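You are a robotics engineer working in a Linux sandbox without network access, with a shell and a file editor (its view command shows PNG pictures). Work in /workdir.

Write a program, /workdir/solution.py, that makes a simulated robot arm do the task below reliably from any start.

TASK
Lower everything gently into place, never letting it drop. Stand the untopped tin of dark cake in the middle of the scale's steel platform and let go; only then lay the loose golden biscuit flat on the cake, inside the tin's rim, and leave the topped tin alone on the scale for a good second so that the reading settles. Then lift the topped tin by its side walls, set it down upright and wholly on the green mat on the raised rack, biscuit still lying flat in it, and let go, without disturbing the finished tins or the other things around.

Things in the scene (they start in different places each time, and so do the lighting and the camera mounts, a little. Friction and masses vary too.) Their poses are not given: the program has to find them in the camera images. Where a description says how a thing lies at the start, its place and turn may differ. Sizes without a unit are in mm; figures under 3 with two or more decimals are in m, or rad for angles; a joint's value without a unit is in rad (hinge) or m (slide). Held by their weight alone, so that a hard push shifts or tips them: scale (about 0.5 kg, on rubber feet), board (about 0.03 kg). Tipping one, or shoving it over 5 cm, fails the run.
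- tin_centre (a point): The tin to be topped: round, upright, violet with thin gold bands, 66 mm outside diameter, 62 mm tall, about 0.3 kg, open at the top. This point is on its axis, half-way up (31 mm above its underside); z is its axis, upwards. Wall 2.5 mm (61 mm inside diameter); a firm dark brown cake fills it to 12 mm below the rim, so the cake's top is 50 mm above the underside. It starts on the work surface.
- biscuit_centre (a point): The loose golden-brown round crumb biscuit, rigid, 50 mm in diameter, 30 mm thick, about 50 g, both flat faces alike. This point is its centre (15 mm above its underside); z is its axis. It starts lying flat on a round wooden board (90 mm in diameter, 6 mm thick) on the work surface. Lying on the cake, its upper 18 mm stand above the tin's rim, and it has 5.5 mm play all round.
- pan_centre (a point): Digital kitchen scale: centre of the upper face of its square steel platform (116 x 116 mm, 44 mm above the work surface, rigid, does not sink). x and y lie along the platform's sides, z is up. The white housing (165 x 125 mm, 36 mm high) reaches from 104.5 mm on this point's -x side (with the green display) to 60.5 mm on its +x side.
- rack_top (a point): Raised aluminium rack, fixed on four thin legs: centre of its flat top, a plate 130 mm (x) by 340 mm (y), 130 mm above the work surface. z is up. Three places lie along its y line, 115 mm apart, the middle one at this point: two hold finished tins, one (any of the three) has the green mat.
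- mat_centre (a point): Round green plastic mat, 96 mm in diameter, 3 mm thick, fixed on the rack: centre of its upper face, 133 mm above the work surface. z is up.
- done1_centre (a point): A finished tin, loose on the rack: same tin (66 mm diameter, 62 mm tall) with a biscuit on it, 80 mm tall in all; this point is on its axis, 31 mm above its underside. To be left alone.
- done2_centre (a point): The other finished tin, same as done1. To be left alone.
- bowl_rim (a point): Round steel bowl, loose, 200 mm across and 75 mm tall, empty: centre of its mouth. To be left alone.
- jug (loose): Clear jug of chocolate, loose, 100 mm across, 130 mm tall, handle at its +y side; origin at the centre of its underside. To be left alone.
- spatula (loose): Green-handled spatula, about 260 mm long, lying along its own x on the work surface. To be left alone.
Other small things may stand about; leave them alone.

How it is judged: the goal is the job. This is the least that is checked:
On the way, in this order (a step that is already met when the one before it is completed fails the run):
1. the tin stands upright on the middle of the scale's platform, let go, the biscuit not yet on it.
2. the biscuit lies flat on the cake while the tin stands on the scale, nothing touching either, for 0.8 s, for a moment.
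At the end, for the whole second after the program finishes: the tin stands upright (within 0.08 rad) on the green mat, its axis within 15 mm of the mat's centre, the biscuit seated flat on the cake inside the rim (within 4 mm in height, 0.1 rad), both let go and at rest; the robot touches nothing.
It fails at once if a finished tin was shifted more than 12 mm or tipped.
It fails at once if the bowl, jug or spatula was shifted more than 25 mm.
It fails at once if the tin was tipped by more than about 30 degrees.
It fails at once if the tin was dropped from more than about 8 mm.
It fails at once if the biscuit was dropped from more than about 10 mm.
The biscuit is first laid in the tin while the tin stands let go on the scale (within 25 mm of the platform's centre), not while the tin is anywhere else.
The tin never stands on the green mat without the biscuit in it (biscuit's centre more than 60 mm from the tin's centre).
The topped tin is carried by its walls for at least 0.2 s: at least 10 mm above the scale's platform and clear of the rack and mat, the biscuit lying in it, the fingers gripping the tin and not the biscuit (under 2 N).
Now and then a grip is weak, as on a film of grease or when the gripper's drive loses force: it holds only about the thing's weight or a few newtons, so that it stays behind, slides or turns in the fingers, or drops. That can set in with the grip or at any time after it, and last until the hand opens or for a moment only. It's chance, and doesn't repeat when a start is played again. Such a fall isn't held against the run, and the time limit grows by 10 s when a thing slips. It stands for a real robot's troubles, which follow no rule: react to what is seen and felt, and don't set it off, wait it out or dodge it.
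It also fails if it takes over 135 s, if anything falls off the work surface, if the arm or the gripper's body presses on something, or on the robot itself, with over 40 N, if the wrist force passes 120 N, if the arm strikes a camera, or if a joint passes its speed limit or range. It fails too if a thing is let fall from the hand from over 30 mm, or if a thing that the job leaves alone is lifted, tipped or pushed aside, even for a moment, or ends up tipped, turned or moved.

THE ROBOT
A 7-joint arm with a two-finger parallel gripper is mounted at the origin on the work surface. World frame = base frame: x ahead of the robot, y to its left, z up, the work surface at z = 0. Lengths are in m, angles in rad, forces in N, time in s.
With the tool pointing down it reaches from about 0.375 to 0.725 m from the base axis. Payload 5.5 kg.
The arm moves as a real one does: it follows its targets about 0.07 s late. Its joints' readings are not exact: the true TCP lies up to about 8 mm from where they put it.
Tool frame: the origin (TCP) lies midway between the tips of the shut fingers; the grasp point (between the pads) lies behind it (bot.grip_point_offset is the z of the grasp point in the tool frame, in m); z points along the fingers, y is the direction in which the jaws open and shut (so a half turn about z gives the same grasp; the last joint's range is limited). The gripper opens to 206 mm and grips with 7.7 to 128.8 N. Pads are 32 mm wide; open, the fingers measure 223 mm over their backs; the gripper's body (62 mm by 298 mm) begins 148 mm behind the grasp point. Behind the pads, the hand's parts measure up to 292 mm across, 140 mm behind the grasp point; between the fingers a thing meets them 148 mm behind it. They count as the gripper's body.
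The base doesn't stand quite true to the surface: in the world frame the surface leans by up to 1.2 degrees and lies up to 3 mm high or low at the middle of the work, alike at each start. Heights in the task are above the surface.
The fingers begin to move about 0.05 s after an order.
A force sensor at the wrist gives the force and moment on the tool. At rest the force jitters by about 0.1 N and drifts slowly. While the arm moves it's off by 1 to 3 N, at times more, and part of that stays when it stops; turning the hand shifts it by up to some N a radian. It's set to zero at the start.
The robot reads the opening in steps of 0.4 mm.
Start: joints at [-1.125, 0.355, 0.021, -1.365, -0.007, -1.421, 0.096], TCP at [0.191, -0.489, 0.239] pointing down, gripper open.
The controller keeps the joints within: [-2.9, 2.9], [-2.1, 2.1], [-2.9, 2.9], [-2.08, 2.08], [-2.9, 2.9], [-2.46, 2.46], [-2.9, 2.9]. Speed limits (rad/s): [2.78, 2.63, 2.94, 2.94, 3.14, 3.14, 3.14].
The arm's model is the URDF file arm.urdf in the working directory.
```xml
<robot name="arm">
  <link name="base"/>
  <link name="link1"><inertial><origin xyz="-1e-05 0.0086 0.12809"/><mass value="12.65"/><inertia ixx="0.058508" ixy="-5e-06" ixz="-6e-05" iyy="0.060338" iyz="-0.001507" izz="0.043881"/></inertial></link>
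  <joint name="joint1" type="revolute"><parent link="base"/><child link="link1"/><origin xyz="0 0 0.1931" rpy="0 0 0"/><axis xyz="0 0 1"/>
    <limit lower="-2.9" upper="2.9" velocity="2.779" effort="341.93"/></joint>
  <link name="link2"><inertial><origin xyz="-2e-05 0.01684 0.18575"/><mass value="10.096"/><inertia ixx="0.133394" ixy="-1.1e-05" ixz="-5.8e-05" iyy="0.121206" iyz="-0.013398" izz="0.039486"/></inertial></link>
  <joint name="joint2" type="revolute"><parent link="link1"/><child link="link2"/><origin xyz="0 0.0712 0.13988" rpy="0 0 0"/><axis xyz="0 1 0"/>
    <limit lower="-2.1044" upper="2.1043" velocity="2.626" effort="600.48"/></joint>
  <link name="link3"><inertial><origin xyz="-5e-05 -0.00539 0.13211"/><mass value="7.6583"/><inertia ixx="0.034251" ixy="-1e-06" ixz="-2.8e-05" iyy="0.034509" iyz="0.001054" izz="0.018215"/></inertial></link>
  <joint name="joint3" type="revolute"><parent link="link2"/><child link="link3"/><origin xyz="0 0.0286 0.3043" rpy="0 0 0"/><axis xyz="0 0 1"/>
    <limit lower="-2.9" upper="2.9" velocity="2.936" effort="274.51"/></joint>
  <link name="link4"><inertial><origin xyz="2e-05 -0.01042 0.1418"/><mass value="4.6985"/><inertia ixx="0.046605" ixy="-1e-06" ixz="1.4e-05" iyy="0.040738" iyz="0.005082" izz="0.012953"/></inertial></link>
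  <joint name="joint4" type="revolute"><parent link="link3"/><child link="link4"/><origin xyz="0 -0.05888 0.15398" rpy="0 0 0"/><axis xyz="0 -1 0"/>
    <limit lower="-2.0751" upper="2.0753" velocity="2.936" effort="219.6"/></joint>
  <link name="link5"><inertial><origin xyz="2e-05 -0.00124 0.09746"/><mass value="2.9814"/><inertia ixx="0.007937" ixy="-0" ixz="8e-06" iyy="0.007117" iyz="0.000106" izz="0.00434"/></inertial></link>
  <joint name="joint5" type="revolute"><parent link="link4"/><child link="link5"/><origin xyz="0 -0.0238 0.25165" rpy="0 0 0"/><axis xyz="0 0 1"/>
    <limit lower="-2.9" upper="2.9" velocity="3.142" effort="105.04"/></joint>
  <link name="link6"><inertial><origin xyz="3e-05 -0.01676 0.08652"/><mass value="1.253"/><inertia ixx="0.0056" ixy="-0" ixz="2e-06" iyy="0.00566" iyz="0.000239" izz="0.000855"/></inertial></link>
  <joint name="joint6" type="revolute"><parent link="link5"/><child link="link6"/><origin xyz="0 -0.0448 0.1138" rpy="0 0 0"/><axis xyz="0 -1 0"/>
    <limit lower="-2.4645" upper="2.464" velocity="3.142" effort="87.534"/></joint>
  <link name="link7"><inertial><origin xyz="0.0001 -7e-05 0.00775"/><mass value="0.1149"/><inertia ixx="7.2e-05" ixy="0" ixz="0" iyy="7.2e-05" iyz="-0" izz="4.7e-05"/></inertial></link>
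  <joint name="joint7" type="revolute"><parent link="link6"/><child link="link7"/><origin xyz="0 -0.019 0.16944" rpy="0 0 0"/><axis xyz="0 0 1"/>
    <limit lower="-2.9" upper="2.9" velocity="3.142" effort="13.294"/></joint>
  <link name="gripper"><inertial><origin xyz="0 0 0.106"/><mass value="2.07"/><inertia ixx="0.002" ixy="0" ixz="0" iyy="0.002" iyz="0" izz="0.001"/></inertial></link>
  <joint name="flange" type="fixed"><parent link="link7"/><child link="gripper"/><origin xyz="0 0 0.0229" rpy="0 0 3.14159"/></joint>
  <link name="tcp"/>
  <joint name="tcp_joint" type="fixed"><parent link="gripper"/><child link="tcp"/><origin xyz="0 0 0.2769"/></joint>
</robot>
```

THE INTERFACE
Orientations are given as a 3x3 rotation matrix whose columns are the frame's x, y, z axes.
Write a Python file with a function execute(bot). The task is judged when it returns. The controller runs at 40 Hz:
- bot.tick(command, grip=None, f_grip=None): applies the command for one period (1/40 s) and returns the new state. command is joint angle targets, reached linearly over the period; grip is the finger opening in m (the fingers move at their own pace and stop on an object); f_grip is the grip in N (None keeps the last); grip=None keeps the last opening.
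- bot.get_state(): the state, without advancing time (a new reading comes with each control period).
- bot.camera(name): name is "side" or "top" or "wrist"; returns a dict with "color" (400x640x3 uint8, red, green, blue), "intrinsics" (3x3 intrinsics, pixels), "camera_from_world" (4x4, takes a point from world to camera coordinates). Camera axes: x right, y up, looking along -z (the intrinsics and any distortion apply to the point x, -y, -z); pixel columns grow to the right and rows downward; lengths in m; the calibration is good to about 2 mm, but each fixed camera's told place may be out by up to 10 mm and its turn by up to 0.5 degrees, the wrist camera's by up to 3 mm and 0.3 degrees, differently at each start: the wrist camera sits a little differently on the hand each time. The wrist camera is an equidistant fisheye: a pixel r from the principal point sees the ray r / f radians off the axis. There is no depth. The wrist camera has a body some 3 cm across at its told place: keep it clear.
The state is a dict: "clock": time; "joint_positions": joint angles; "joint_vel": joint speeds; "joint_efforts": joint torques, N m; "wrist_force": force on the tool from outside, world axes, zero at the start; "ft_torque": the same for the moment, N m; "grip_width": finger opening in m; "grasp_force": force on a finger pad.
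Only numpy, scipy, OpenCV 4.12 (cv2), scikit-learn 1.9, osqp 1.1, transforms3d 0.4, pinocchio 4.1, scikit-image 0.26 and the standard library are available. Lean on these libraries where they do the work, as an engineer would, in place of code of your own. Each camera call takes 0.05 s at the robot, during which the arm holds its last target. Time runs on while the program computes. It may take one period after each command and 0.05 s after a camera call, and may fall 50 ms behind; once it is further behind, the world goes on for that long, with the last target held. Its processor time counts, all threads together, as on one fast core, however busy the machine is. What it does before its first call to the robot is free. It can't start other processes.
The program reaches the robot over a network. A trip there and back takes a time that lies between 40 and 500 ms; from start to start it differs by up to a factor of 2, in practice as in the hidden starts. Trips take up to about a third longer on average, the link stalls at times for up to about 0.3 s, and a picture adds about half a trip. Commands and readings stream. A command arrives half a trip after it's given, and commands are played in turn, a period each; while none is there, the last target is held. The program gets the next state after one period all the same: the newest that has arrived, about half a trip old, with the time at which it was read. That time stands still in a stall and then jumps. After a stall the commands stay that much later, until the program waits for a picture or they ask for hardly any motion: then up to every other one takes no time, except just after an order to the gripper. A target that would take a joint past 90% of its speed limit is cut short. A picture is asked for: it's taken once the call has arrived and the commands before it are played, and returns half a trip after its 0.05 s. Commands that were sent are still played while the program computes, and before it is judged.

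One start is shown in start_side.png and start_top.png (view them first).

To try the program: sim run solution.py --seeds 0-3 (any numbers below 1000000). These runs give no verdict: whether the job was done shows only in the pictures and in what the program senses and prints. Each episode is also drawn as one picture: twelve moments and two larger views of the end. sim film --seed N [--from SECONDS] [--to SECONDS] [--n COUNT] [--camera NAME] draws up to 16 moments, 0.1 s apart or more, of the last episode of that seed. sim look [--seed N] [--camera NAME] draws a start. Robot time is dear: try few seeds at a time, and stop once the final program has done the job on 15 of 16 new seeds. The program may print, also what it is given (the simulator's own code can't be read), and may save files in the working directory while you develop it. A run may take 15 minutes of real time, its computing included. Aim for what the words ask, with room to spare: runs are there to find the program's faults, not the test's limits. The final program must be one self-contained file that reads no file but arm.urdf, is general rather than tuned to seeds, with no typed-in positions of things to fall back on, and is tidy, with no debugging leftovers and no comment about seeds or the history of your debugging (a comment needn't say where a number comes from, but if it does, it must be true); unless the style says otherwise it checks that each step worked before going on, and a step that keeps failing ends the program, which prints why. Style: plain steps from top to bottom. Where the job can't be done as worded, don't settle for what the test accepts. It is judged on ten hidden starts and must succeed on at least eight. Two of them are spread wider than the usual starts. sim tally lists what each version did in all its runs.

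View /workdir/start_side.png

View /workdir/start_top.png

```bash
cd /workdir; ls -la; sim --help; nproc; cat arm.urdf | head -5
```

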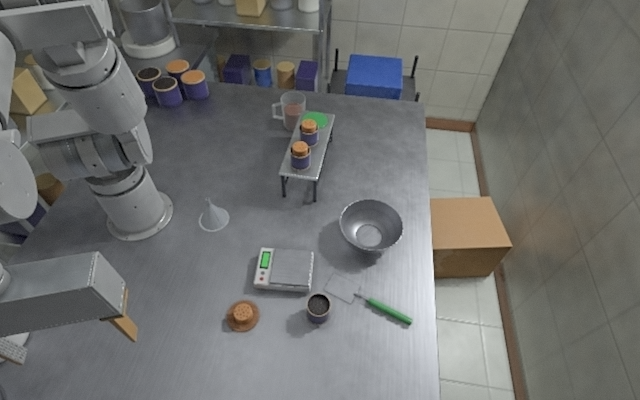

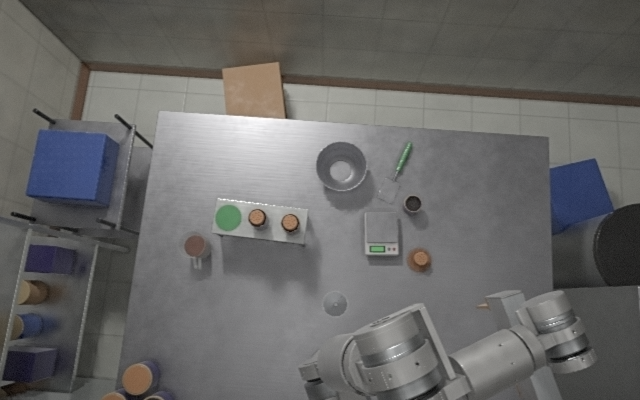

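```text
total 644
drwxr-xr-x  3 agent agent   4096 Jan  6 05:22 .
drwxr-xr-x 23 root  root    4096 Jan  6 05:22 ..
-rw-r--r--  1 agent agent   3490 Jan  1  1970 arm.urdf
drwxr-xr-x  2 agent agent   4096 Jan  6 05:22 pics
-rw-r--r--  1 agent agent 320942 Jan  1  1970 start_side.png
-rw-r--r--  1 agent agent 315887 Jan  1  1970 start_top.png
usage: sim [-h] {run,look,film,tally} ...

positional arguments:
  {run,look,film,tally}

options:
  -h, --help            show this help message and exit
4
<robot name="arm">
  <link name="base"/>
  <link name="link1"><inertial><origin xyz="-1e-05 0.0086 0.12809"/><mass value="12.65"/><inertia ixx="0.058508" ixy="-5e-06" ixz="-6e-05" iyy="0.060338" iyz="-0.001507" izz="0.043881"/></inertial></link>
  <joint name="joint1" type="revolute"><parent link="base"/><child link="link1"/><origin xyz="0 0 0.1931" rpy="0 0 0"/><axis xyz="0 0 1"/>
    <limit lower="-2.9" upper="2.9" velocity="2.779" effort="341.93"/></joint>
```

```bash
cd /workdir; for c in run look film tally; do sim $c --help; done; ls pics; for s in 1 2 3 4 5 6; do sim look --seed $s; done; sim look --seed 1 --camera wrist; python -c "import matplotlib; print(matplotlib.__version__)"; python --version
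```

```text
usage: sim run [-h] [--seeds SEEDS] [--film] program

positional arguments:
  program

options:
  -h, --help     show this help message and exit
  --seeds SEEDS
  --film
usage: sim look [-h] [--seed SEED] [--camera CAMERA]

options:
  -h, --help       show this help message and exit
  --seed SEED
  --camera CAMERA
usage: sim film [-h] [--seed SEED] [--from START] [--to STOP] [--n N]
                [--camera CAMERA]

options:
  -h, --help       show this help message and exit
  --seed SEED
  --from START
  --to STOP
  --n N
  --camera CAMERA
usage: sim tally [-h] [program]

positional arguments:
  program

options:
  -h, --help  show this help message and exit
picture: /workdir/pics/look_1.png
picture: /workdir/pics/look_2.png
picture: /workdir/pics/look_3.png
picture: /workdir/pics/look_4.png
picture: /workdir/pics/look_5.png
picture: /workdir/pics/look_6.png
picture: /workdir/pics/look_7.png
Python 3.13.15
Traceback (most recent call last):
  File "<string>", line 1, in <module>
    import matplotlib; print(matplotlib.__version__)
    ^^^^^^^^^^^^^^^^^
ModuleNotFoundError: No module named 'matplotlib'
```

View /workdir/pics/look_1.png

View /workdir/pics/look_7.png

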